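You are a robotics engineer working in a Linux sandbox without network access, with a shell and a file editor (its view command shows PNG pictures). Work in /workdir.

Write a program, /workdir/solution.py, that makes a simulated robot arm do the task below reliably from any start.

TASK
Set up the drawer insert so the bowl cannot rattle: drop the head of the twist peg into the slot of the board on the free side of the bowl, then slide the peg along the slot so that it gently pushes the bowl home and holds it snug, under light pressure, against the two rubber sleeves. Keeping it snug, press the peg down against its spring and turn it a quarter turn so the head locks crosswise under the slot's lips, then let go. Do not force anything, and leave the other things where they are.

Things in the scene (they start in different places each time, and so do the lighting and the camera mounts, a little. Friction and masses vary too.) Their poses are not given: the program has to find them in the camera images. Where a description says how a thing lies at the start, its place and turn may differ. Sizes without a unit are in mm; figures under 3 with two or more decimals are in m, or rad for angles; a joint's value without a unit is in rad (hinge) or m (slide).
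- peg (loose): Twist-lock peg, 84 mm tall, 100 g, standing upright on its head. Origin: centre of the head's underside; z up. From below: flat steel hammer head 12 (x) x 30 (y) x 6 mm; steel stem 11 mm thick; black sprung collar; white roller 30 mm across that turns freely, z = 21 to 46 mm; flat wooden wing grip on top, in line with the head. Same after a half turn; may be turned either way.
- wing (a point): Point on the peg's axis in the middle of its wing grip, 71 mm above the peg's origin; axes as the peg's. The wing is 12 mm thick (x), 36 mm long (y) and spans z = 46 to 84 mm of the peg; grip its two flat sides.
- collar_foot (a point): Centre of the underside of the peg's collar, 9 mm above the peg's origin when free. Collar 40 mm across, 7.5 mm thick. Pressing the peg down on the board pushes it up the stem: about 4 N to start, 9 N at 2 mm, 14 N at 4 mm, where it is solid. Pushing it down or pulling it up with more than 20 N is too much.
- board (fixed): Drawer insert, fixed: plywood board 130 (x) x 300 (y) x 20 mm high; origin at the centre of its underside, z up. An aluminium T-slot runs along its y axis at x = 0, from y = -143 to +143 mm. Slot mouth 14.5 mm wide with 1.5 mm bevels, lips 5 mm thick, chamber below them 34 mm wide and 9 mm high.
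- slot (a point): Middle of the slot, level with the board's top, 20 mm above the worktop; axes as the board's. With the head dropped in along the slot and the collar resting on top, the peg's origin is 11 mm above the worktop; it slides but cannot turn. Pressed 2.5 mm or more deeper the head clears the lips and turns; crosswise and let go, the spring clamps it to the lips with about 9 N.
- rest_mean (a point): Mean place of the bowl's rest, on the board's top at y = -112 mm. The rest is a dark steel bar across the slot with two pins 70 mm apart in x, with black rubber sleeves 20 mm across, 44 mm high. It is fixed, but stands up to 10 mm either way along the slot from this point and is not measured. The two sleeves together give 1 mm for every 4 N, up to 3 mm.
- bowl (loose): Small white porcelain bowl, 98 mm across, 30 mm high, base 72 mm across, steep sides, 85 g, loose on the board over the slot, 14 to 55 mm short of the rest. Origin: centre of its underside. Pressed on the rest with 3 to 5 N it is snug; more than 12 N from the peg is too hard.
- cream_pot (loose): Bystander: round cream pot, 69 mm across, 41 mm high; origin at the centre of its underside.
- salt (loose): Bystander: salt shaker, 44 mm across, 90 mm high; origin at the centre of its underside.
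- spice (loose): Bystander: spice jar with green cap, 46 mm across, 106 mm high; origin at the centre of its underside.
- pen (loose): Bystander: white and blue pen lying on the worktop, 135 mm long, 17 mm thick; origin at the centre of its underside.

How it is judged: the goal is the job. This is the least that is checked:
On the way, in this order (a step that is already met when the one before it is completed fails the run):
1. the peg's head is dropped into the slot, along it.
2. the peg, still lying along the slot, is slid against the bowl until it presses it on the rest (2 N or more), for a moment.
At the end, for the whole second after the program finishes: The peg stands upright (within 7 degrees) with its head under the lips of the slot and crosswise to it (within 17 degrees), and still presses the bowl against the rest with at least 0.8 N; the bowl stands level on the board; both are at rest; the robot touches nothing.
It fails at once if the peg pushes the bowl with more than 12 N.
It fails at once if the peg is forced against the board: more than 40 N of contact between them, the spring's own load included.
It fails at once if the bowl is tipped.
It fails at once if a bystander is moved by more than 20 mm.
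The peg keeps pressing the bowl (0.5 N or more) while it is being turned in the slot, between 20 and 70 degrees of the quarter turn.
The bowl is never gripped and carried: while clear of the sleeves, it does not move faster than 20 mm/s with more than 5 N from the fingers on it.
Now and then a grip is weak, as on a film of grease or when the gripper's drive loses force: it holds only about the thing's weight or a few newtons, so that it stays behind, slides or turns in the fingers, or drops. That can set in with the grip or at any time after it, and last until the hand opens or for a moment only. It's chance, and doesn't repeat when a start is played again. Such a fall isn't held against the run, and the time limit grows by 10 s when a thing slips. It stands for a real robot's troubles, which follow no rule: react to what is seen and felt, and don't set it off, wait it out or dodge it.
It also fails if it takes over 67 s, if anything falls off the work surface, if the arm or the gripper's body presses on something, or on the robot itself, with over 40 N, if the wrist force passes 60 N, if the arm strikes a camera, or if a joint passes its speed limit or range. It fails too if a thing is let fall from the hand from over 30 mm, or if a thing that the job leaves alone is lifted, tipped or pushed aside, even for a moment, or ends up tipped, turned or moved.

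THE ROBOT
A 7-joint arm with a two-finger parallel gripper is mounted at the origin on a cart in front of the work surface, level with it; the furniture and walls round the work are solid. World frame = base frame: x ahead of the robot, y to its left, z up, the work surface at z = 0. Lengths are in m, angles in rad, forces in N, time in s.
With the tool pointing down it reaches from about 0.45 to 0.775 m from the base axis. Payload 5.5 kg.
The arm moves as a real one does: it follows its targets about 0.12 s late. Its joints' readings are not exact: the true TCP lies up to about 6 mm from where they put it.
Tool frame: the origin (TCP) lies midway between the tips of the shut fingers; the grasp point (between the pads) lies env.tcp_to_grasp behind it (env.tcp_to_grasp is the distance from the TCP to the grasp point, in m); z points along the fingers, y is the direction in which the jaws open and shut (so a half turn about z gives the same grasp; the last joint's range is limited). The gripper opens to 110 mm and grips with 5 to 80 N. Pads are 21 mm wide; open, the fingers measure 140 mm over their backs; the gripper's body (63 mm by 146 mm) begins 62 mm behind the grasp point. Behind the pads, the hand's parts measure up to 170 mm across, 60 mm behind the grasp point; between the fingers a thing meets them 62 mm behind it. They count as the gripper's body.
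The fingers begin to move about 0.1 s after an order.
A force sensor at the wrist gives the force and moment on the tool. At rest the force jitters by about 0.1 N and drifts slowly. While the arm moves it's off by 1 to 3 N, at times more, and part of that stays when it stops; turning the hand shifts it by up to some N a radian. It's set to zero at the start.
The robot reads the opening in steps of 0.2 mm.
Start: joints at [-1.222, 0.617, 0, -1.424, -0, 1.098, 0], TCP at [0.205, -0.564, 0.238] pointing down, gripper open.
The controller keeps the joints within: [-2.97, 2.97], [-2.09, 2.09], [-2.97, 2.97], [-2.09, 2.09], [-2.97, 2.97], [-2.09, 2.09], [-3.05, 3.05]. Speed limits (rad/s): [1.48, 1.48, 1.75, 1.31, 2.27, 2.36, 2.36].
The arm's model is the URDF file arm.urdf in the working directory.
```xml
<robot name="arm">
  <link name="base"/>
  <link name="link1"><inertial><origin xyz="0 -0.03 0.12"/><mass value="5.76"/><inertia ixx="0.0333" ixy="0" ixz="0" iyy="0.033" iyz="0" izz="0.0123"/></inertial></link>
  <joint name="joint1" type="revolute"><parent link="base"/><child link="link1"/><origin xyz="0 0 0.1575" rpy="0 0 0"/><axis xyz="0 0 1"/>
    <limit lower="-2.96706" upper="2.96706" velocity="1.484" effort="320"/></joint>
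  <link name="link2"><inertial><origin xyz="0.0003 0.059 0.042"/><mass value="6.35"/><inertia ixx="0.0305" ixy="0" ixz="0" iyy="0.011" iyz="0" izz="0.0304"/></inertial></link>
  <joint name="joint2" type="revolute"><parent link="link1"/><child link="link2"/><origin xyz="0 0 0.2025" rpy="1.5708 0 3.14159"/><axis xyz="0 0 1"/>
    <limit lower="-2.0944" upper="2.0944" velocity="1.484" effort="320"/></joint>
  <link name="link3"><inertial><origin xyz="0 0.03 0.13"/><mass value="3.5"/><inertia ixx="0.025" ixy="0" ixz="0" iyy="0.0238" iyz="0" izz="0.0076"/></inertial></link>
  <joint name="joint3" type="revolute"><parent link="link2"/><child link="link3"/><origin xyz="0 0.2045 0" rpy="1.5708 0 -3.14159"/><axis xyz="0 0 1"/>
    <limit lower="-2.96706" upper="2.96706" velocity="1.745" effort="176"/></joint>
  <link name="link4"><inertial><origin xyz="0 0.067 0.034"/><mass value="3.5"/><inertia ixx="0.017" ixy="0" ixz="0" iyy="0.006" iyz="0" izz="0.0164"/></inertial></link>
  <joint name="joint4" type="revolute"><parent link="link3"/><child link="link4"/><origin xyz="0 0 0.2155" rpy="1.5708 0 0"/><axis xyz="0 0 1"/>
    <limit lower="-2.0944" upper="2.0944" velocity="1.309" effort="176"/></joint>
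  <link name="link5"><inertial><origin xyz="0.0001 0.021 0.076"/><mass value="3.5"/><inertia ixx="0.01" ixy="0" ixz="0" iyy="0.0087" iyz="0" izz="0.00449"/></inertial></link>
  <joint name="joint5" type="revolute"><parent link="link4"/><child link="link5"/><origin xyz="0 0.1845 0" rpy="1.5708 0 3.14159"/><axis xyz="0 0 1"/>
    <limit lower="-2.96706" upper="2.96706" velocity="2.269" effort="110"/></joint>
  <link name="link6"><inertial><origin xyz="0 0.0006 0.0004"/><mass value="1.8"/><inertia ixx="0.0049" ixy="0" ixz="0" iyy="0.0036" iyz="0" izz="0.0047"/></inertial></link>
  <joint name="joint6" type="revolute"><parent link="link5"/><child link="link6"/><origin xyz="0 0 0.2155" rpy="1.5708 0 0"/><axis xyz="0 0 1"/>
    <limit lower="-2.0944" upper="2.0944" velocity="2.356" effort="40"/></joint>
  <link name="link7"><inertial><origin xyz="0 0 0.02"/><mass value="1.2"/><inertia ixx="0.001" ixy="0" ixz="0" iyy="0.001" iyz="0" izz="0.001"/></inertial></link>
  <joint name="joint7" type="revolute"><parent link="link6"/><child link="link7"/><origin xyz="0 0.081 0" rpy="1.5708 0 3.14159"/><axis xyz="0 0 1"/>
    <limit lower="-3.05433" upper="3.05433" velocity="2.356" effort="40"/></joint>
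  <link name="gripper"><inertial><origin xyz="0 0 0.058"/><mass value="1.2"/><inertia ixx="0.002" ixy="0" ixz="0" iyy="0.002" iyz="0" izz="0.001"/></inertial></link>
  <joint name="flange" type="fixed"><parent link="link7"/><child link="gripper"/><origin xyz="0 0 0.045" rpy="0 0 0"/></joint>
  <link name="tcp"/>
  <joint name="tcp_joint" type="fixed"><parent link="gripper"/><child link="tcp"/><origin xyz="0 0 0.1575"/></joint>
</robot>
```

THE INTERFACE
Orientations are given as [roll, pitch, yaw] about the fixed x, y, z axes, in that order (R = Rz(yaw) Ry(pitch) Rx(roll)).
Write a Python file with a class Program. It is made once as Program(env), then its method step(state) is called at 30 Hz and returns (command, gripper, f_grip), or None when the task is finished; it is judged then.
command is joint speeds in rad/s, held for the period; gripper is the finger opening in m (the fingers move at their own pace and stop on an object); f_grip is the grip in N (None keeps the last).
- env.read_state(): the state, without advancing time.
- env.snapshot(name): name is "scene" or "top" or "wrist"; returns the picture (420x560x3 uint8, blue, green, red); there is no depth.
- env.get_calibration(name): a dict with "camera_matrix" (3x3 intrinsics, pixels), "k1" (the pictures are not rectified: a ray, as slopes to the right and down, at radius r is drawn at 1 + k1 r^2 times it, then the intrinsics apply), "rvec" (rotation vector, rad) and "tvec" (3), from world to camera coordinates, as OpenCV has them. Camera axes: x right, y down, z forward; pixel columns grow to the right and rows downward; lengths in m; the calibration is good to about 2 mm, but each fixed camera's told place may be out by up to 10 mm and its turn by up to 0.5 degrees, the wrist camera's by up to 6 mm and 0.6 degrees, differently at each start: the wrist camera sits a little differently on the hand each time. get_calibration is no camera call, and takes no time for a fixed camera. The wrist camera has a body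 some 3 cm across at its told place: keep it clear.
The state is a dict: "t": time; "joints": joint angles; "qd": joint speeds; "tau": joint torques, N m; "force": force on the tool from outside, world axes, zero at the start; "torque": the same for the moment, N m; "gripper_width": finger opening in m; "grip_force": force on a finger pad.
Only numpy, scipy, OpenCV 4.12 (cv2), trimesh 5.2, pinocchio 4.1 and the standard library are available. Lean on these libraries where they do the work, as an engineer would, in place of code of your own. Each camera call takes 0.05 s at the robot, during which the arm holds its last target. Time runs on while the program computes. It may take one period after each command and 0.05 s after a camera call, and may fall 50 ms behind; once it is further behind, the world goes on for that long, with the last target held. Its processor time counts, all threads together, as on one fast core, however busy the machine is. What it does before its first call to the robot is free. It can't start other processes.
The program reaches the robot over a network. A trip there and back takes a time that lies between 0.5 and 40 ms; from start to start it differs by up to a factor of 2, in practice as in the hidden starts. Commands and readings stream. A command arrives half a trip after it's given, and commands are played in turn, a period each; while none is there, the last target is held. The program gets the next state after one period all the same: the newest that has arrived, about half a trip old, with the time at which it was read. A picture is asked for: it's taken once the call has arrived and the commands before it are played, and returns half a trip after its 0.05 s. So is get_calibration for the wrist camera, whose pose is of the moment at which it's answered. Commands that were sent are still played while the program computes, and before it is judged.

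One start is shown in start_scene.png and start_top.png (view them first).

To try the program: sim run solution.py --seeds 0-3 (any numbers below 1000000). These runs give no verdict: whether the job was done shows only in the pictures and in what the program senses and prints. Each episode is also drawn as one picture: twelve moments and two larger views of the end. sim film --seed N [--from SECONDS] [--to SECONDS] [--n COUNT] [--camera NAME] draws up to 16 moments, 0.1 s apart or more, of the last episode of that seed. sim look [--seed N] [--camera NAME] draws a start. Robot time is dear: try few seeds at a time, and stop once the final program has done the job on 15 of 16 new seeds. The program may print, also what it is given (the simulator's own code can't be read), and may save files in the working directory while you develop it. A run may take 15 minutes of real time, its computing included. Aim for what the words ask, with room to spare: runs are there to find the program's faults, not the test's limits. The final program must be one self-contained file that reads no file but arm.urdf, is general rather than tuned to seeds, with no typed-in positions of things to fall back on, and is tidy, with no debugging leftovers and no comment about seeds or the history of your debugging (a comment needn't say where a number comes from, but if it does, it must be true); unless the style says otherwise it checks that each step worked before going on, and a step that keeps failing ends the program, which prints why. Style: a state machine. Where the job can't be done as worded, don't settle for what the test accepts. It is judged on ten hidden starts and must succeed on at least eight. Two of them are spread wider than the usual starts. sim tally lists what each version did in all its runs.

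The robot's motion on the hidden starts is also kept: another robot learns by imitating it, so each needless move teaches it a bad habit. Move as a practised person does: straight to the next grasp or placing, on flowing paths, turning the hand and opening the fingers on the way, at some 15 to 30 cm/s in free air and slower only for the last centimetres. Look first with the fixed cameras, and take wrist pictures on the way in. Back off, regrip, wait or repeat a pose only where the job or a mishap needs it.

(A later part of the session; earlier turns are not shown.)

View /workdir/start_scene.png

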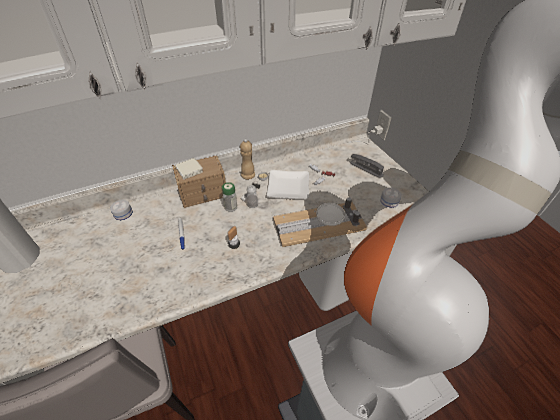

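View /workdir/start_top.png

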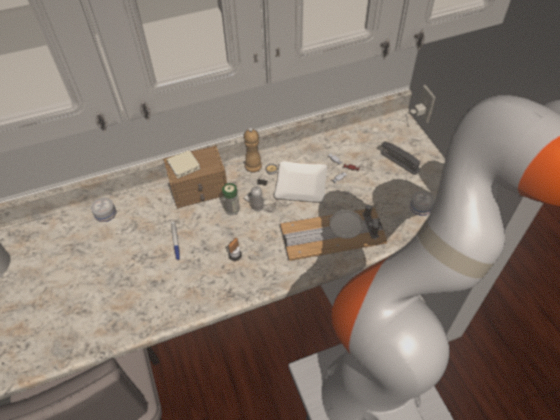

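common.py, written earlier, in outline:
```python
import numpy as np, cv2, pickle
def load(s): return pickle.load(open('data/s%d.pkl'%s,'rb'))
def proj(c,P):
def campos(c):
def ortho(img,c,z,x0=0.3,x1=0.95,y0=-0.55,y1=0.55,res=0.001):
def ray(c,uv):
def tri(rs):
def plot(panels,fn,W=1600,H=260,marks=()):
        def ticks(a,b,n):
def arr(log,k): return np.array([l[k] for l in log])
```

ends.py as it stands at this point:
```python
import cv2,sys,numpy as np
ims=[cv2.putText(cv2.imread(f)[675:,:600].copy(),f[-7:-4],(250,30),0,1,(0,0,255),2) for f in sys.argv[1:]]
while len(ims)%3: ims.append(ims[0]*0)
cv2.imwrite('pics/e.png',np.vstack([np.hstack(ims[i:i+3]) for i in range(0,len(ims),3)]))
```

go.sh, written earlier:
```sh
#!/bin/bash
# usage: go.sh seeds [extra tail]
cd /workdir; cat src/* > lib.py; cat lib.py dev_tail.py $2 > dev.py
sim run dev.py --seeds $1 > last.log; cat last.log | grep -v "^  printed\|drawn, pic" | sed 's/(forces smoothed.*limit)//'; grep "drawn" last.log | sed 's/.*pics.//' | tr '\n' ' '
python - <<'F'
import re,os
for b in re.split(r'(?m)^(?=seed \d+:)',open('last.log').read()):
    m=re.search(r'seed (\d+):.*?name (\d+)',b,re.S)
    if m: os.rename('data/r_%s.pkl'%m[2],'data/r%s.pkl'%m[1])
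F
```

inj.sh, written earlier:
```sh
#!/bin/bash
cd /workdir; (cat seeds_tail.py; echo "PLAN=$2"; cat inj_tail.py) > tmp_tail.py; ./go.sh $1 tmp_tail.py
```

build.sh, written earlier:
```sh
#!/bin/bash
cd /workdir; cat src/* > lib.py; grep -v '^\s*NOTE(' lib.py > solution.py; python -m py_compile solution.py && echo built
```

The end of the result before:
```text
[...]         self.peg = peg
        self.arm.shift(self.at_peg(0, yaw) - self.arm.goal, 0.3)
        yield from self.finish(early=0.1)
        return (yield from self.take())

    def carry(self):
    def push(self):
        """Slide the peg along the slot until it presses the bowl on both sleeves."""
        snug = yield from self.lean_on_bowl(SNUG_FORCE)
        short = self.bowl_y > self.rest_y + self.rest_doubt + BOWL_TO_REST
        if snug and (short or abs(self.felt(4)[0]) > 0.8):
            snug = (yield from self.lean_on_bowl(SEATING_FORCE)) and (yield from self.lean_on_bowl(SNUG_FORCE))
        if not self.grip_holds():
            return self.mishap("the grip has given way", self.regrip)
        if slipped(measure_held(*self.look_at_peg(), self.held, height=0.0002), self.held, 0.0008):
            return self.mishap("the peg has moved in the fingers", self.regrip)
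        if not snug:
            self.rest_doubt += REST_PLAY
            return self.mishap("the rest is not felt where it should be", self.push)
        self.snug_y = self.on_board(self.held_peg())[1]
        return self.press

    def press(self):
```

```bash
cd /workdir && ./go.sh 307 | grep -v "held\|->"; ./inj.sh 10,12 "{10:('carry',0.85,0.25,0.0135),12:('push',3.0,None,0.0)}" | grep -v "along\|held"; python - <<'E'
from common import *
d=pickle.load(open('data/r10.pkl','rb')); L=[l for l in d['log'] if l['tag']=='stand_up']
if L: print('max yaw',np.degrees(max(l['x'][3] for l in L)),'min j6',min(l['joints'][5] for l in L))
E
```

```text
seed 307: ran (19.27 s, 0.18 s of it while the program computed)
  peaks : {'wrist_N': 12.36, 'joint_speed': 0.68}
    2.67 flyover 0.5376 [ 0.004  -0.0189 -0.0056]
    2.76   along 0.9359 [ -1.9602 -39.0887]
    2.79   along 0.6389 [   0.0662 -118.9585]
    3.83 peg 1.0 [ 0.4969  0.1976 -0.0057] 0.7697
    4.47 peg 0.991 [ 0.4969  0.1975 -0.0055] 0.7672
    6.62   along 0.759 [ -1.8149 -39.8706]
    6.62 slot 0.8072 [ 0.4771 -0.0701 -0.0052] -0.0399
    8.44 seated [ 0.0087 39.1182 11.405 ]
    13.59 snug [ -0.1518 -11.6425  12.1532] -4.1698 [-0.      3.8032  1.1044  0.0025]
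    14.57 pressed [ -0.04   -11.6557   8.0452] [-2.4344  4.7058 12.7547 -0.0081]
    16.54 turned [  0.0006 -11.3923   8.0013] [-1.0737  4.2877 12.672  -0.0266]
    17.91 final 0.86 [ -0.1961 -11.062    8.6271] 90.7597 0.3303
    Done: the peg is locked with the bowl snug.
    name 400463
1 run
film_119_307.png 
seed 10: ran (10.52 s, 0.56 s of it while the program computed)
  peaks : {'wrist_N': 4.12, 'joint_speed': 0.49}
    0.00 -> reach
    2.51 flyover 0.608 [ 0.0068 -0.0077 -0.0052]
    4.53 peg 0.9444 [ 0.4086  0.4036 -0.0052] 1.5
    4.53 -> grasp
    5.17 peg 0.8991 [ 0.4086  0.4034 -0.005 ] 1.5065
    5.86 -> carry
    7.1 s, carry: the peg has slipped out of the hand; going on with search.
    7.12 -> search
    8.79   loose [334 344] 0.4875
    8.79   loose [422 190] 0.4875
    8.79   loose [362 195] 0.8592
    Gave up in pick_up: the peg has fallen over, and lies where the hand can't pick it up.
    8.79 -> pick_up
    name 039135
seed 12: ran (22.17 s, 0.18 s of it while the program computed)
  peaks : {'wrist_N': 12.61, 'joint_speed': 0.68}
    0.00 -> reach
    3.30 flyover 0.57 [ 0.0033 -0.006  -0.0059]
    4.36 peg 0.989 [ 0.3725  0.3507 -0.0052] -0.1937
    4.36 -> grasp
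    5.01 peg 0.9826 [ 0.3722  0.3503 -0.0049] -0.1999
    5.69 -> carry
    7.06 slot 0.7802 [ 0.4525  0.1136 -0.0056] -0.0235
    7.06 -> aim
    7.44 -> insert
    8.81 seated [-0.0167 55.4568 11.7652]
    8.84 -> push
    11.89 snug [-0.1091  3.7644 12.1356] 9.0151 [-0.0085  0.2203 -0.1996  0.003 ]
    11.9 s, push: the grip has given way; going on with regrip.
    11.89 -> regrip
    12.29 regrip 0.9886 [ 0.1978  2.2    11.4991] -0.3933
    13.01 -> resume
    13.29 -> push
    16.29 snug [ 0.0558 -8.4697 12.2203] -3.2519 [-0.2235  3.8449  0.3526  0.0171]
    16.29 -> press
    17.31 pressed [ 0.1733 -8.4458  7.8281] [-2.2571  2.6306 12.4803  0.0087]
    17.31 -> turn
    19.27 turned [ 0.3125 -8.3577  7.7456] [-1.139   4.2399 12.854  -0.0094]
    19.27 -> release
    20.81 final 0.87 [-0.2029 -7.7188  8.5861] 89.8671 0.6389
    Done: the peg is locked with the bowl snug.
    name 484972
2 run
film_121_10.png film_121_12.png
```

```bash
cd /workdir && ./inj.sh 9 "{9:('carry',0.55,0.25,0.0135)}" | grep -v "along\|held"; python - <<'E'
from common import *
d=pickle.load(open('data/r9.pkl','rb')); L=[l for l in d['log'] if l['tag']=='stand_up']
if L: print('max yaw',np.degrees(max(l['x'][3] for l in L)),'min j6',min(l['joints'][5] for l in L))
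E
```

```text
seed 9: ran (41.03 s, 0.73 s of it while the program computed)
  peaks : {'wrist_N': 12.7, 'joint_speed': 0.84}
    0.00 -> reach
    2.88 flyover 0.5729 [ 0.0015 -0.0085 -0.0063]
    4.40 peg 0.9011 [ 0.4873  0.37   -0.006 ] -0.0747
    4.40 -> grasp
    5.05 peg 0.8673 [ 0.487   0.3693 -0.0055] -0.0751
    5.73 -> carry
    6.7 s, carry: the peg has slipped out of the hand; going on with search.
    6.73 -> search
    8.40   loose [447 333] 0.3939
    8.40   loose [297 151] 0.8545
    8.40 -> pick_up
    11.88 -> stand_up
    19.71 peg 0.9794 [ 0.4913  0.3682 -0.0062] -0.1901
    19.71 -> grasp
    20.37 peg 0.9735 [ 0.4912  0.3682 -0.0049] -0.1889
    21.05 -> carry
    22.85 slot 0.8022 [ 0.4833 -0.0074 -0.0055] -0.031
    22.85 -> aim
    23.23 -> insert
    24.43 seated [-0.0826 47.963  12.5666]
    24.47 -> push
    30.82 snug [-0.2046 -1.5572 11.7675] -9.0519 [ 0.2327  1.3345  1.4838 -0.0039]
    30.8 s, push: the peg has moved in the fingers; going on with regrip.
    30.82 -> regrip
    31.35 regrip 0.781 [ 0.2901 13.6747 11.2667] 0.4915
    32.37 -> resume
    32.77 -> push
    34.94 snug [-0.0791  5.5782 12.1292] -9.0519 [ 0.334   3.8161  0.2318 -0.0142]
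    34.94 -> press
    36.08 pressed [-0.0038  5.5707  7.833 ] [-2.3316  4.306  12.7437 -0.0128]
    36.08 -> turn
    38.04 turned [0.1304 5.8951 7.7741] [-0.6927  4.2845 12.385  -0.0315]
    38.04 -> release
    39.67 final 0.6667 [0.0214 6.6666 8.9875] 90.4943 0.7715
    Done: the peg is locked with the bowl snug.
    name 285303
1 run
film_122_9.png 
max yaw 90.8008036984914 min j6 0.654367859689428
```

```bash
cd /workdir && ./build.sh; awk 'length>120{print FILENAME": "FNR": "length}' solution.py; python - <<'E'
import ast,re,collections
s=open('/workdir/solution.py').read(); t=ast.parse(s)
names=collections.Counter(re.findall(r'[A-Za-z_]\w*',s))
print([x.id for n in t.body if isinstance(n,ast.Assign) for x in n.targets if isinstance(x,ast.Name) and names[x.id]<2],[f.name for f in ast.walk(t) if isinstance(f,ast.FunctionDef) and names[f.name]<2], len(s.splitlines()), re.findall(r'\n\n\n\n',s))
E
grep -n "#" solution.py | grep -v -- "-----"; sed -n '/^def resting_poses/,/^def pitch_of/p;/^class Arm/,/def brake/p;/def pick_up/,$p' solution.py
```

```text
built
[] [] 1279 []
22:# The things. In the board's frame the slot runs along y, with the rest at its -y end.
25:TRACK_HALF = 0.0226      # half the width of the aluminium track
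28:BOWL_TO_REST = np.sqrt(0.059 ** 2 - 0.035 ** 2)  # centre to centre, touching both sleeves
29:PEG_TO_BOWL = 0.064      # centre to centre, touching
30:SEATED_Z = 0.011         # the peg's origin with the collar resting on the board
31:LOCKED_Z = 0.009         # ... and with the head clamped under the lips
32:WING_Z = 0.066           # middle of the wing, above the peg's origin
36:SLEEVE_RATE = 4000.0     # N/m
39:# How the job is done.
40:GRASP_Z = 0.055          # fingertips above the peg's origin
41:HOVER = 0.050            # above the grasp, with the fingertips clear of the wing
44:LIGHT_GRIP = 14.0        # for carrying: the peg gives way in the fingers if it meets something
45:FIRM_GRIP = 40.0         # for pushing, pressing and turning
47:HIGH_CARRY_Z = 0.125     # over the shaker or the jar
49:ENTRY_GAP = 0.015        # from roller to bowl as the head goes in
50:GLIDE = 0.0012           # the collar's clearance while sliding
53:SEATING_FORCE = 7.0      # frees a bowl that has caught on one sleeve
54:PRESS_FORCE = 12.8       # about 3.3 mm deep
55:MAX_VISITS = 5           # to one state, before the program gives up
57:# The arm.
60:NEAREST = 0.45           # to the base's axis, with the tool pointing down
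64:FORCE_TIME = 0.25        # time constant of force-led moves
65:LEVER = 0.21             # wrist moment for each newton on the roller
66:JOINT_EASE = np.array([1, 1, 0.1, 1, 1, 1, 1])  # sparing the third joint keeps the elbow up
68:# Pictures.
70:EDGE_NOISE = 0.7         # pixels
72:CELL = 0.003             # GRID covers the worktop within the arm's reach
195:# The peg's parts have rounded edges: these solids are fitted to their outlines in wrist pictures.
204:HELD = pose([[0, 1, 0], [1, 0, 0], [0, 0, -1]], (0, 0, GRASP_Z))  # the peg in the tool frame
308:    return GRID[tall & (np.bincount(patches.ravel())[patches] >= 36)]  # smaller patches are shadows
320:# `samples` (n, 2, 3): points of a model's edge, each with a second point a little further along it.
321:# Going that way, `layer` is at least `least` higher on the right, in the picture, than on the left.
546:    tilt = 0.1 if is_lying(rough) and rough[2, 2] > 0 else 0  # only a propped peg's tilt is open
589:    play = 15  # cells
597:    weight = np.select([np.abs(x) > 0.05, np.abs(x) > TRACK_HALF], [4, 1])  # the bowl and the rest hide the inner wood
756:        self.state = None        # the robot's newest readings
760:        self.lens = self.mount = None  # the wrist camera's calibration, and its pose in the tool frame
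761:        self.board = None        # pose
762:        self.peg = None          # pose, while it is not gripped
763:        self.held = HELD         # the peg's pose in the tool frame, while it is
764:        self.home = None         # where the peg first stood
765:        self.tall = None         # where tall things stand
767:        self.rest_y, self.rest_doubt = REST_Y, 3 * REST_PLAY  # until the rest is seen
768:        self.snug_y = None       # the peg's place along the slot with the bowl snug
769:        self.astray = False      # from losing the peg until it is gripped again
812:        if self.astray:  # the wing may be over the board, where only its darkness sets it off
871:        if near_yaw is None:  # as near to the slot's yaw as the last joint's range allows
981:        # The hand starts beside a wall: it leaves sideways, and turns only once it is clear.
982:        # It then keeps near the base and low, because cupboards hang over the back of the worktop.
998:            error = board[:3, 3] - self.board[:3, 3]  # of the fixed cameras: much the same at the peg
1013:        for _ in range(2):  # a picture taken on the move may be blurred
1088:        # The touch tells the peg's height in the hand better than a picture does.
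def resting_poses(board, xy):
    """The ways a loose peg can rest at xy: standing, lying (wing on edge or flat), or propped on the board."""
    on_board = over_board(board, xy)
    floor = board[2, 3] + BOARD_TOP * on_board
    heights = [floor, board[2, 3] + SEATED_Z] if on_board else [floor]
    poses = [pose(rot_z(a), (*xy, z)) for z in heights for a in np.radians(np.arange(0, 180, 30))]
    fallen = [(0, 2, floor + 0.020), (90, 10, floor + 0.022)]
    if over_board(board, xy, 0.03) and not over_board(board, xy, -0.03):
        fallen += [(roll, dip, board[2, 3] + z) for roll in (0, 90) for dip, z in ((-16, 0.017), (-32, 0.013))]
    for roll, dip, z in fallen:
        R = pin.exp3(np.radians([90 + dip, 0, 0])) @ rot_z(np.radians(roll))
        poses += [pose(rot_z(a) @ R, (*xy, z)) for a in np.radians(np.arange(0, 360, 18))]
    return poses


def find_loose_peg(view, board, near):
    """Pose of the peg, standing or lying, within a hand's breadth or two of `near`; None if it is not seen."""
    blobs = cv2.morphologyEx(cv2.GaussianBlur(view.brown, (0, 0), 4), cv2.MORPH_TOPHAT, np.ones((65, 65), np.uint8))
    blobs = cv2.GaussianBlur(blobs, (0, 0), 6)
    blobs[norm(np.dstack(np.indices(blobs.shape)[::-1]) - view.project(near), axis=-1) > view.span(0.17, near)] = 0
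    for patch in view.blind:
        hull = cv2.convexHull(patch.astype(np.int32))
        cv2.fillConvexPoly(blobs, hull, 0)
        cv2.polylines(blobs, [hull], True, 0, 16)
    best = (None, 0.0)
    for _ in range(6):
        uv = cv2.minMaxLoc(blobs)[3]
        cv2.circle(blobs, uv, 28, 0, -1)
        tries = []
        for T in resting_poses(board, view.on_plane(uv, 0.03)[:2]):
            wing = apply(T, (0, 0, WING_Z))
            T = pose(p=view.on_plane(uv, wing[2]) - wing) @ T
            score, shift = best_shift(view, T, peg_edges(view, T), 12)
            tries.append((score, pose(p=view.on_plane(uv + shift, wing[2]) - view.on_plane(uv, wing[2])) @ T))
        for _, T in sorted(tries, key=lambda f: -f[0])[:4]:
            best = max(best, refit_loose_peg(view, T), key=lambda f: f[1])
        if best[1] > 0.75:
            break
    return best[0] if best[1] > 0.58 else None


def refit_loose_peg(view, rough):
    """Fit the peg to the picture on the surface it rests on; the score is low if little of its wing is in sight."""
    level = pose(p=apply(rough, (0, 0, 0.045)))
    attitude = inv(level) @ rough

    def model(view, frame):
        return [Edge(apply(attitude, samples), *rest) for samples, *rest in peg_edges(view, frame @ attitude)]

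    tilt = 0.1 if is_lying(rough) and rough[2, 2] > 0 else 0  # only a propped peg's tilt is open
    level, share = fit(view, model, level, (0.01, 0.01, 0.001, tilt, tilt, 0.3), (8, 6, 4, 3, 2))
    peg = level @ attitude
    wing = outline(view, peg, WING)
    return peg, share * min(1, 1.3 * len(in_sight(view, peg, wing)) / len(wing))


def pitch_of(held):
class Arm:
    """Kinematics, and the planned motion: a sum of overlapping strokes in (x, y, z, yaw, pitch)."""

    def __init__(self):
        self.model = pin.buildModelFromUrdf("arm.urdf")
        self.data = self.model.createData()
        self.frame = self.model.getFrameId("tcp")
        self.steps = np.zeros((0, 5))
        self.q = self.target = None

    def start(self, q):
        self.q = np.array(q, float)
        T = self.forward(q)
        self.target = np.r_[T[:3, 3], yaw_of(T) % (2 * np.pi), 0]

    def forward(self, q):
        pin.framesForwardKinematics(self.model, self.data, np.asarray(q, float))
        return self.data.oMf[self.frame].homogeneous

    def inverse(self, x, q):
        """Joint angles near q for hand coordinates x, kept within the joints' range."""
        wanted = tool_pose(x)
        for _ in range(3):
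            T = self.forward(q)
            error = np.r_[wanted[:3, 3] - T[:3, 3], pin.log3(wanted[:3, :3] @ T[:3, :3].T)]
            J = pin.computeFrameJacobian(self.model, self.data, q, self.frame, pin.LOCAL_WORLD_ALIGNED) * JOINT_EASE
            q = q + JOINT_EASE * (J.T @ np.linalg.solve(J @ J.T + 1e-5 * np.eye(6), error))
            q = np.clip(q, self.model.lowerPositionLimit + 0.015, self.model.upperPositionLimit - 0.015)
        return q

    def can_follow(self, controls):
        """Whether a stroke from the target gets to its end, without the wrist straightening and flipping over."""
        q = self.q
        for x in self.target + np.cumsum(stroke([self.target, *controls]), axis=0)[::3]:
            q = self.inverse(x, q)
            if q[5] < 0.25:
                return False
        return np.allclose(self.forward(q), tool_pose(x), atol=0.001)

    @property
    def goal(self):
        return self.target + self.steps.sum(0)

    @property
    def moving(self):
        return len(self.steps) > 0

    def add(self, steps, delay=0):
        delay = max(delay, 0)
        missing = delay + len(steps) - len(self.steps)
        if missing > 0:
            self.steps = np.vstack([self.steps, np.zeros((missing, 5))])
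        self.steps[delay:delay + len(steps)] += steps

    def go(self, *controls, overlap=0.0, **limits):
        """Add a stroke from the present goal, begun `overlap` seconds before the planned motion ends."""
        self.add(stroke([self.goal, *controls], **limits), len(self.steps) - round(overlap / DT))

    def shift(self, change, duration):
        """Blend a change of the goal into the motion, starting now."""
        self.add(np.outer(ease(round(duration / DT)), change))

    def brake(self, duration=0.25):
    def pick_up(self):
        """Grip the lying peg by its wing, with the hand leaning over the wing's end."""
        wing = apply(self.peg, (0, 0, 0.062))
        floor = self.board[2, 3] + BOARD_TOP * over_board(self.board, wing[:2])
        yaw = bearing(wing) + np.pi + wrap(bearing(self.peg[:2, 2]) - bearing(wing))
        across = np.array([-np.sin(yaw), np.cos(yaw), 0])
        self.opening = np.ptp(apply(self.peg, WING) @ across) + 0.009
        grips = [np.r_[wing[:2] + aside * across[:2], max(wing[2] - 0.003, floor + 0.011), yaw, -lean]
                 for lean in np.radians([38, 30, 22]) for aside in (0, 0.003, -0.003)]
        paths = [[x + (0, 0, 0.13, 0, -x[4]), x + (0, 0, 0.09, 0, 0), x + (0, 0, 0.04, 0, 0), x]
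                 for x in grips if self.has_room(x)]
        path = next(filter(self.arm.can_follow, paths), None)
        if path is None:
            raise Failure("the peg has fallen over, and lies where the hand can't pick it up")
        self.arm.go(*path, speed=0.17, slow_end=0.03, end_speed=0.025)
        while self.arm.moving:
            yield
            if self.state["force"][2] > 10:
                self.arm.brake(0)
                return self.mishap("the fingers have met something", self.search)
        yield from self.finish(wait=0.1)
        self.opening, self.grip = 0.0, FIRM_GRIP
        yield from self.finish(wait=0.5)
        if self.hand_empty():
            return self.mishap("the fingers have missed the wing", self.search)
        self.held = inv(self.arm.forward(self.state["joints"])) @ self.peg
        self.held[1, 3] = 0
        return self.stand_up

    def stand_up(self):
        """Swing the peg upright and set it down where it first stood, leaning along the worktop."""
        foot = np.r_[self.home, self.board[2, 3]]
        here = self.arm.goal
        poses = [self.holding_at(foot + (0, 0, 0.008), yaw) for yaw in np.radians([80, 280, 265])]
        paths = [[here + (0, 0, 0.08, 0, 0), (*here[:2], 0.14, here[3], 0), (*x[:2], 0.14, x[3], 0),
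                  (*x[:2], 0.14, x[3], x[4] / 2), x + (0, 0, 0.05, 0, 0), x]
                 for x in poses if not in_the_way(self.tall, self.home, apply(tool_pose(x), (0, 0, -0.2))[:2], 0.1)]
        path = next(filter(self.arm.can_follow, paths), None)
        if path is None:
            self.opening = 0.060
            yield from self.finish(wait=0.3)
            raise Failure("there is no room to stand the fallen peg up")
        down = path[-1]
        self.arm.go(*path, speed=0.17, slow_end=0.02)
        yield from self.finish(wait=0.2)
        if self.hand_empty():
            return self.mishap("the peg has slipped out of the hand", self.search)
        self.tare, self.grip = self.wrenches[-1], LIGHT_GRIP
        while self.felt()[2] < 2.0 and self.arm.target[2] > down[2] - 0.014:
            self.creep(z=-0.005)
            yield
        self.peg = pose(rot_z(yaw_of(self.held_peg())), foot)
        self.opening = 0.065
        yield from self.finish(wait=0.35)
        self.arm.go(self.arm.goal + (0, 0, 0.07, 0, 0))
        self.arm.go((*self.home, 0.15, down[3], 0), speed=0.17, overlap=0.2)
        yield from self.finish(early=0.2)
        yield from self.approach()
        return self.grasp
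```

```bash
cd /workdir && python - <<'E'
def sub(f,a,b):
    s=open(f).read(); assert s.count(a)==1,(f,a,s.count(a)); open(f,'w').write(s.replace(a,b))
sub('src/40_models.py','(90, 10, floor + 0.022)]\n','(90, 10, floor + 0.022)]  # roll and dip in degrees, height of the origin\n')
sub('src/60_program.py','''        paths = [[here + (0, 0, 0.08''','''        # The hand turns while it points down and leans only then, which keeps the wrist bent.
        paths = [[here + (0, 0, 0.08''')
sub('src/00_head.py','# to the base\'s axis, with the tool pointing down','# least distance from the base\'s axis, with the tool pointing down')
E
./build.sh; md5sum solution.py; sim run solution.py --seeds 400-404 | grep -v "drawn\|printed"
```

```text
built
1442ccdacfb7886e6030d85c2c943146  solution.py
seed 400: ran (21.24 s, 0.13 s of it while the program computed)
  peaks (forces smoothed over 0.04 s; joint_speed as a share of its limit): {'wrist_N': 13.1, 'joint_speed': 0.68}
    Done: the peg is locked with the bowl snug.
seed 401: ran (19.82 s, 0.14 s of it while the program computed)
  peaks (forces smoothed over 0.04 s; joint_speed as a share of its limit): {'wrist_N': 12.66, 'joint_speed': 0.68}
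    Done: the peg is locked with the bowl snug.
seed 402: ran (20.99 s, 0.14 s of it while the program computed)
  peaks (forces smoothed over 0.04 s; joint_speed as a share of its limit): {'wrist_N': 12.69, 'joint_speed': 0.68}
    Done: the peg is locked with the bowl snug.
seed 403: ran (20.08 s, 0.14 s of it while the program computed)
  peaks (forces smoothed over 0.04 s; joint_speed as a share of its limit): {'wrist_N': 12.76, 'joint_speed': 0.68}
    Done: the peg is locked with the bowl snug.
seed 404: ran (20.57 s, 0.13 s of it while the program computed)
  peaks (forces smoothed over 0.04 s; joint_speed as a share of its limit): {'wrist_N': 12.31, 'joint_speed': 0.68}
    Done: the peg is locked with the bowl snug.
5 run
```

```bash
cd /workdir && sim run solution.py --seeds 405-410 | grep -v "drawn\|printed"
```

```text
seed 405: ran (20.27 s, 0.13 s of it while the program computed)
  peaks (forces smoothed over 0.04 s; joint_speed as a share of its limit): {'wrist_N': 12.39, 'joint_speed': 0.68}
    Done: the peg is locked with the bowl snug.
seed 406: ran (25.02 s, 0.23 s of it while the program computed)
  peaks (forces smoothed over 0.04 s; joint_speed as a share of its limit): {'wrist_N': 12.88, 'joint_speed': 0.68}
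    14.3 s, push: the peg has moved in the fingers; going on with regrip.
    16.6 s, push: the grip has given way; going on with regrip.
    Done: the peg is locked with the bowl snug.
seed 407: ran (20.42 s, 0.14 s of it while the program computed)
  peaks (forces smoothed over 0.04 s; joint_speed as a share of its limit): {'wrist_N': 12.75, 'joint_speed': 0.68}
    Done: the peg is locked with the bowl snug.
seed 408: ran (19.54 s, 0.13 s of it while the program computed)
  peaks (forces smoothed over 0.04 s; joint_speed as a share of its limit): {'wrist_N': 12.82, 'joint_speed': 0.68}
    Done: the peg is locked with the bowl snug.
seed 409: ran (21.42 s, 0.14 s of it while the program computed)
  peaks (forces smoothed over 0.04 s; joint_speed as a share of its limit): {'wrist_N': 12.63, 'joint_speed': 0.68}
    Done: the peg is locked with the bowl snug.
seed 410: ran (25.05 s, 0.48 s of it while the program computed)
  peaks (forces smoothed over 0.04 s; joint_speed as a share of its limit): {'wrist_N': 12.65, 'joint_speed': 0.68}
    15.1 s, push: the peg has moved in the fingers; going on with regrip.
    Done: the peg is locked with the bowl snug.
6 run
```

```bash
cd /workdir && sim run solution.py --seeds 411-415 | grep -v "drawn\|printed"; python ends.py $(for s in $(seq 400 408); do ls pics/film_*_$s.png; done); cp pics/e.png pics/e1.png; python ends.py $(for s in $(seq 409 415); do ls pics/film_*_$s.png; done); sim tally | tail -12; md5sum solution.py
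```

View /workdir/pics/e1.png

View /workdir/pics/e.png

```text
seed 411: ran (19.55 s, 0.14 s of it while the program computed)
  peaks (forces smoothed over 0.04 s; joint_speed as a share of its limit): {'wrist_N': 12.76, 'joint_speed': 0.68}
    Done: the peg is locked with the bowl snug.
seed 412: ran (20.52 s, 0.13 s of it while the program computed)
  peaks (forces smoothed over 0.04 s; joint_speed as a share of its limit): {'wrist_N': 12.67, 'joint_speed': 0.68}
    8.9 s, insert: the peg has slid in the fingers; going on with regrip.
    Done: the peg is locked with the bowl snug.
seed 413: ran (20.01 s, 0.13 s of it while the program computed)
  peaks (forces smoothed over 0.04 s; joint_speed as a share of its limit): {'wrist_N': 12.56, 'joint_speed': 0.68}
    Done: the peg is locked with the bowl snug.
seed 414: ran (19.85 s, 0.14 s of it while the program computed)
  peaks (forces smoothed over 0.04 s; joint_speed as a share of its limit): {'wrist_N': 12.44, 'joint_speed': 0.68}
    Done: the peg is locked with the bowl snug.
seed 415: ran (19.48 s, 0.14 s of it while the program computed)
  peaks (forces smoothed over 0.04 s; joint_speed as a share of its limit): {'wrist_N': 12.44, 'joint_speed': 0.68}
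    Done: the peg is locked with the bowl snug.
5 run
version 14, dev.py: 2 runs, on seeds 13-14; peak wrist force 13 N, highest fall 0 mm, largest shift of a thing to be left alone 0 mm
version 15, dev.py: 4 runs, on seeds 18-21; peak wrist force 13 N, highest fall 0 mm, largest shift of a thing to be left alone 0 mm
version 16, solution.py: 10 runs, on seeds 200-209; peak wrist force 13 N, highest fall 0 mm, largest shift of a thing to be left alone 0 mm
version 17, dev.py: 2 runs, on seeds 204,206; peak wrist force 12 N, highest fall 0 mm, largest shift of a thing to be left alone 0 mm
version 18, dev.py: 2 runs, on seeds 9-10; peak wrist force 27 N, highest fall 36 mm, largest shift of a thing to be left alone 0 mm
version 19, dev.py: 2 runs, on seeds 9-10; peak wrist force 12 N, highest fall 35 mm, largest shift of a thing to be left alone 0 mm
version 20, solution.py: 16 runs, on seeds 300-315; peak wrist force 13 N, highest fall 0 mm, largest shift of a thing to be left alone 0 mm
version 21, dev.py: 1 runs, on seeds 307; peak wrist force 4 N, highest fall 0 mm, largest shift of a thing to be left alone 0 mm
version 22, dev.py: 1 runs, on seeds 307; peak wrist force 12 N, highest fall 0 mm, largest shift of a thing to be left alone 0 mm
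version 23, dev.py: 2 runs, on seeds 10,12; peak wrist force 13 N, highest fall 36 mm, largest shift of a thing to be left alone 0 mm
version 24, dev.py: 1 runs, on seeds 9; peak wrist force 13 N, highest fall 33 mm, largest shift of a thing to be left alone 0 mm
version 25, solution.py as it stands: 16 runs, on seeds 400-415; peak wrist force 13 N, highest fall 0 mm, largest shift of a thing to be left alone 0 mm
1442ccdacfb7886e6030d85c2c943146  solution.py
```

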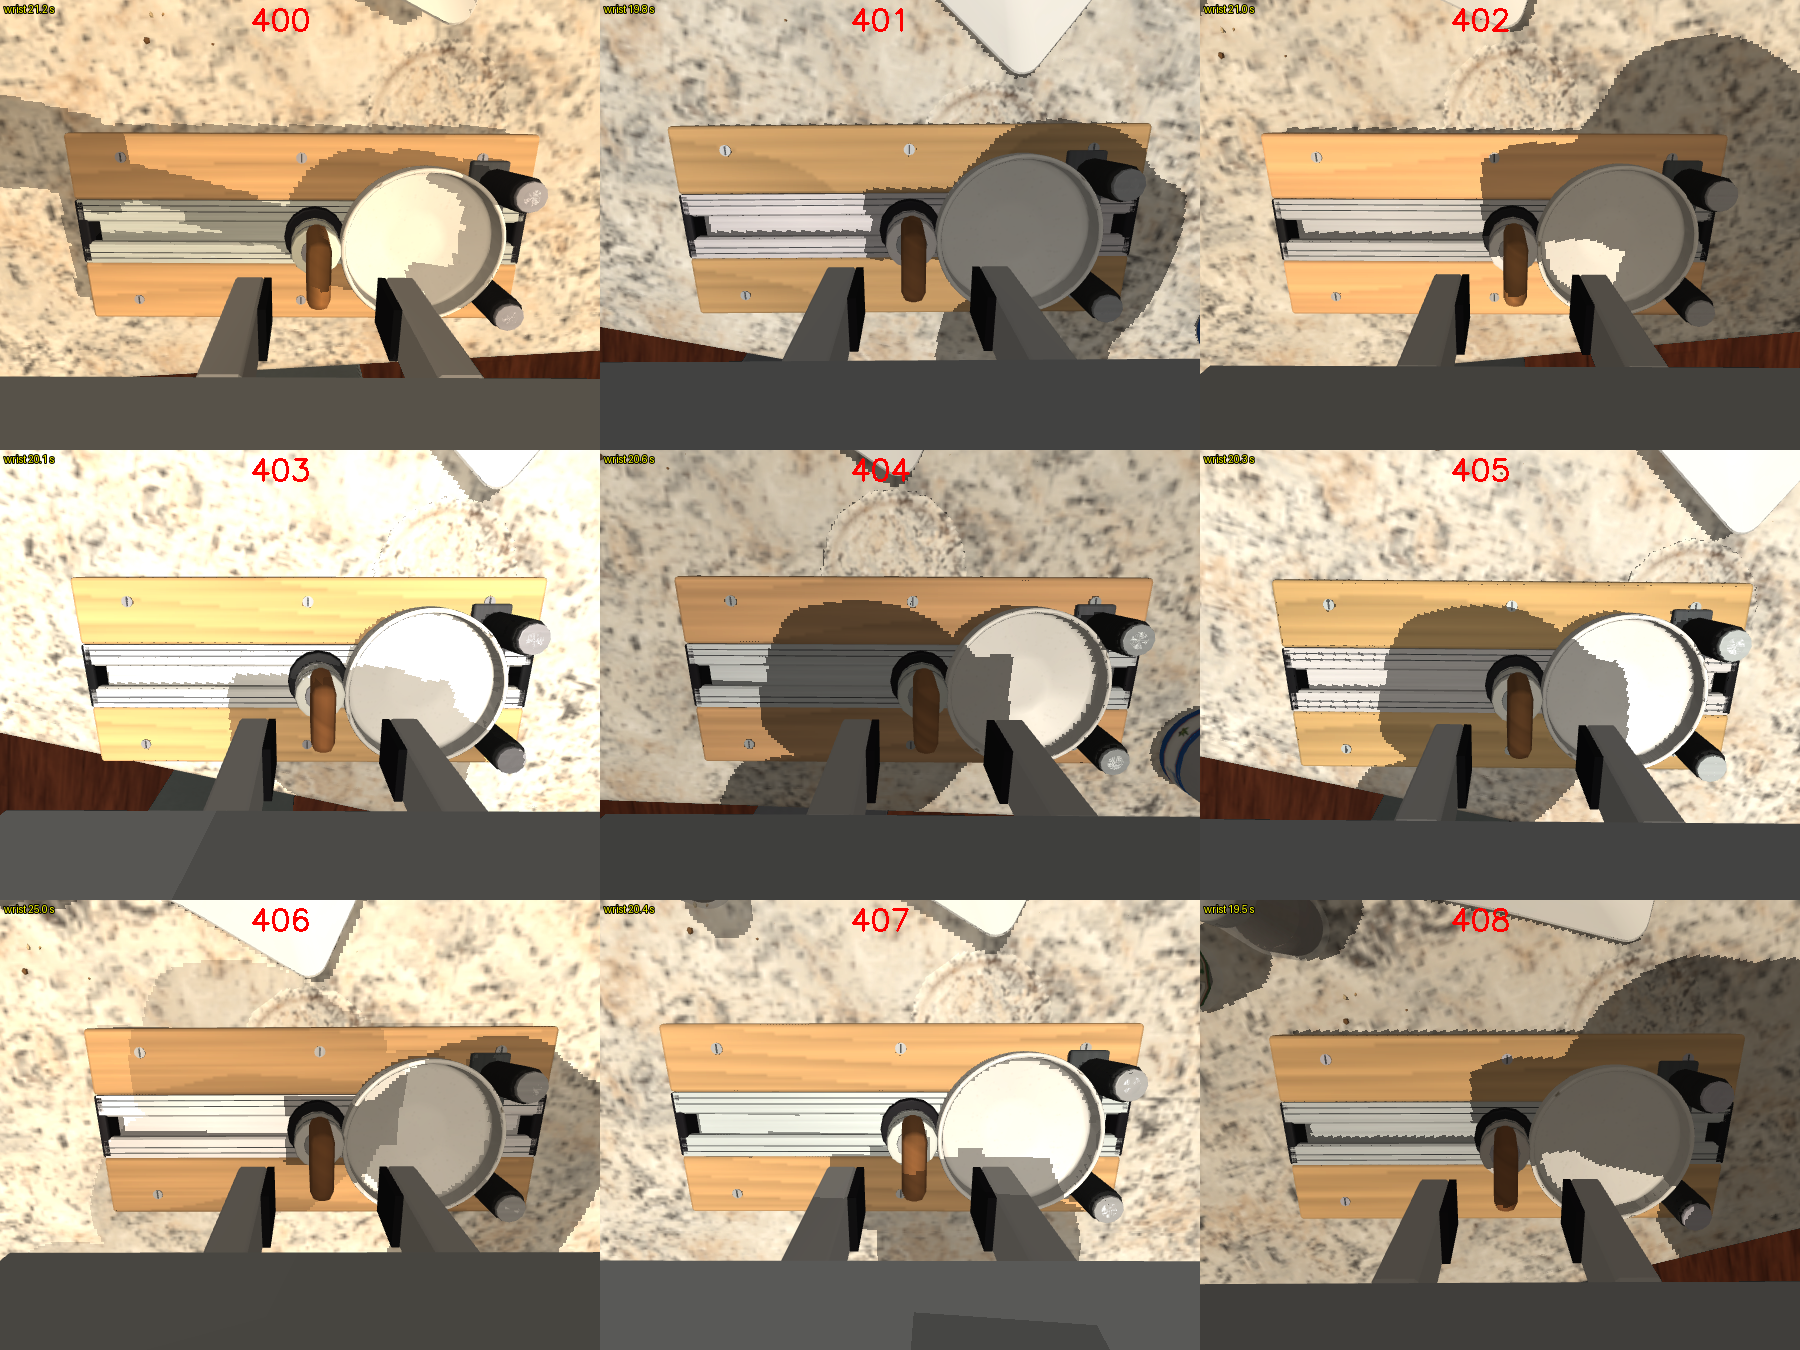

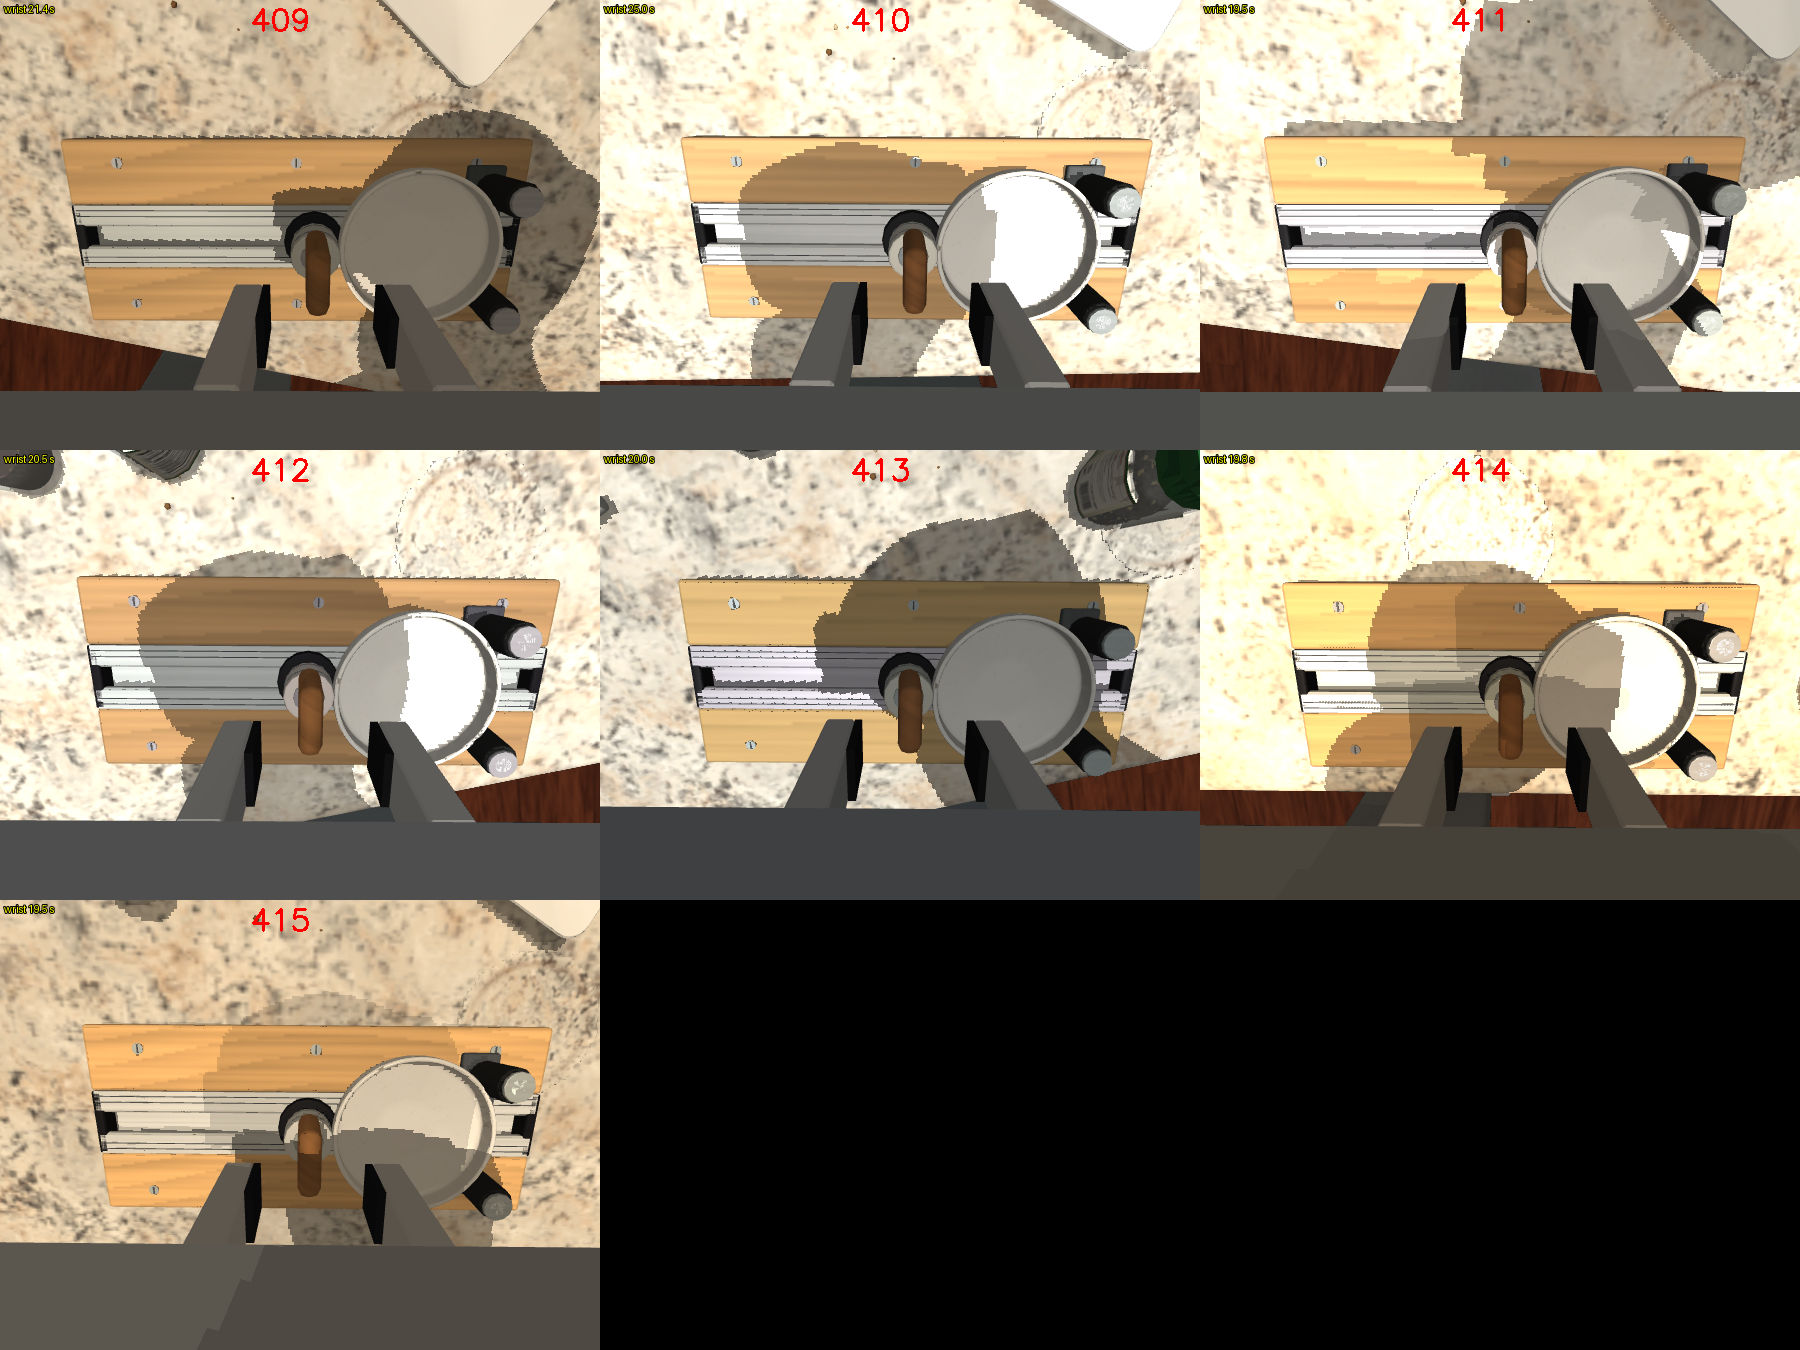

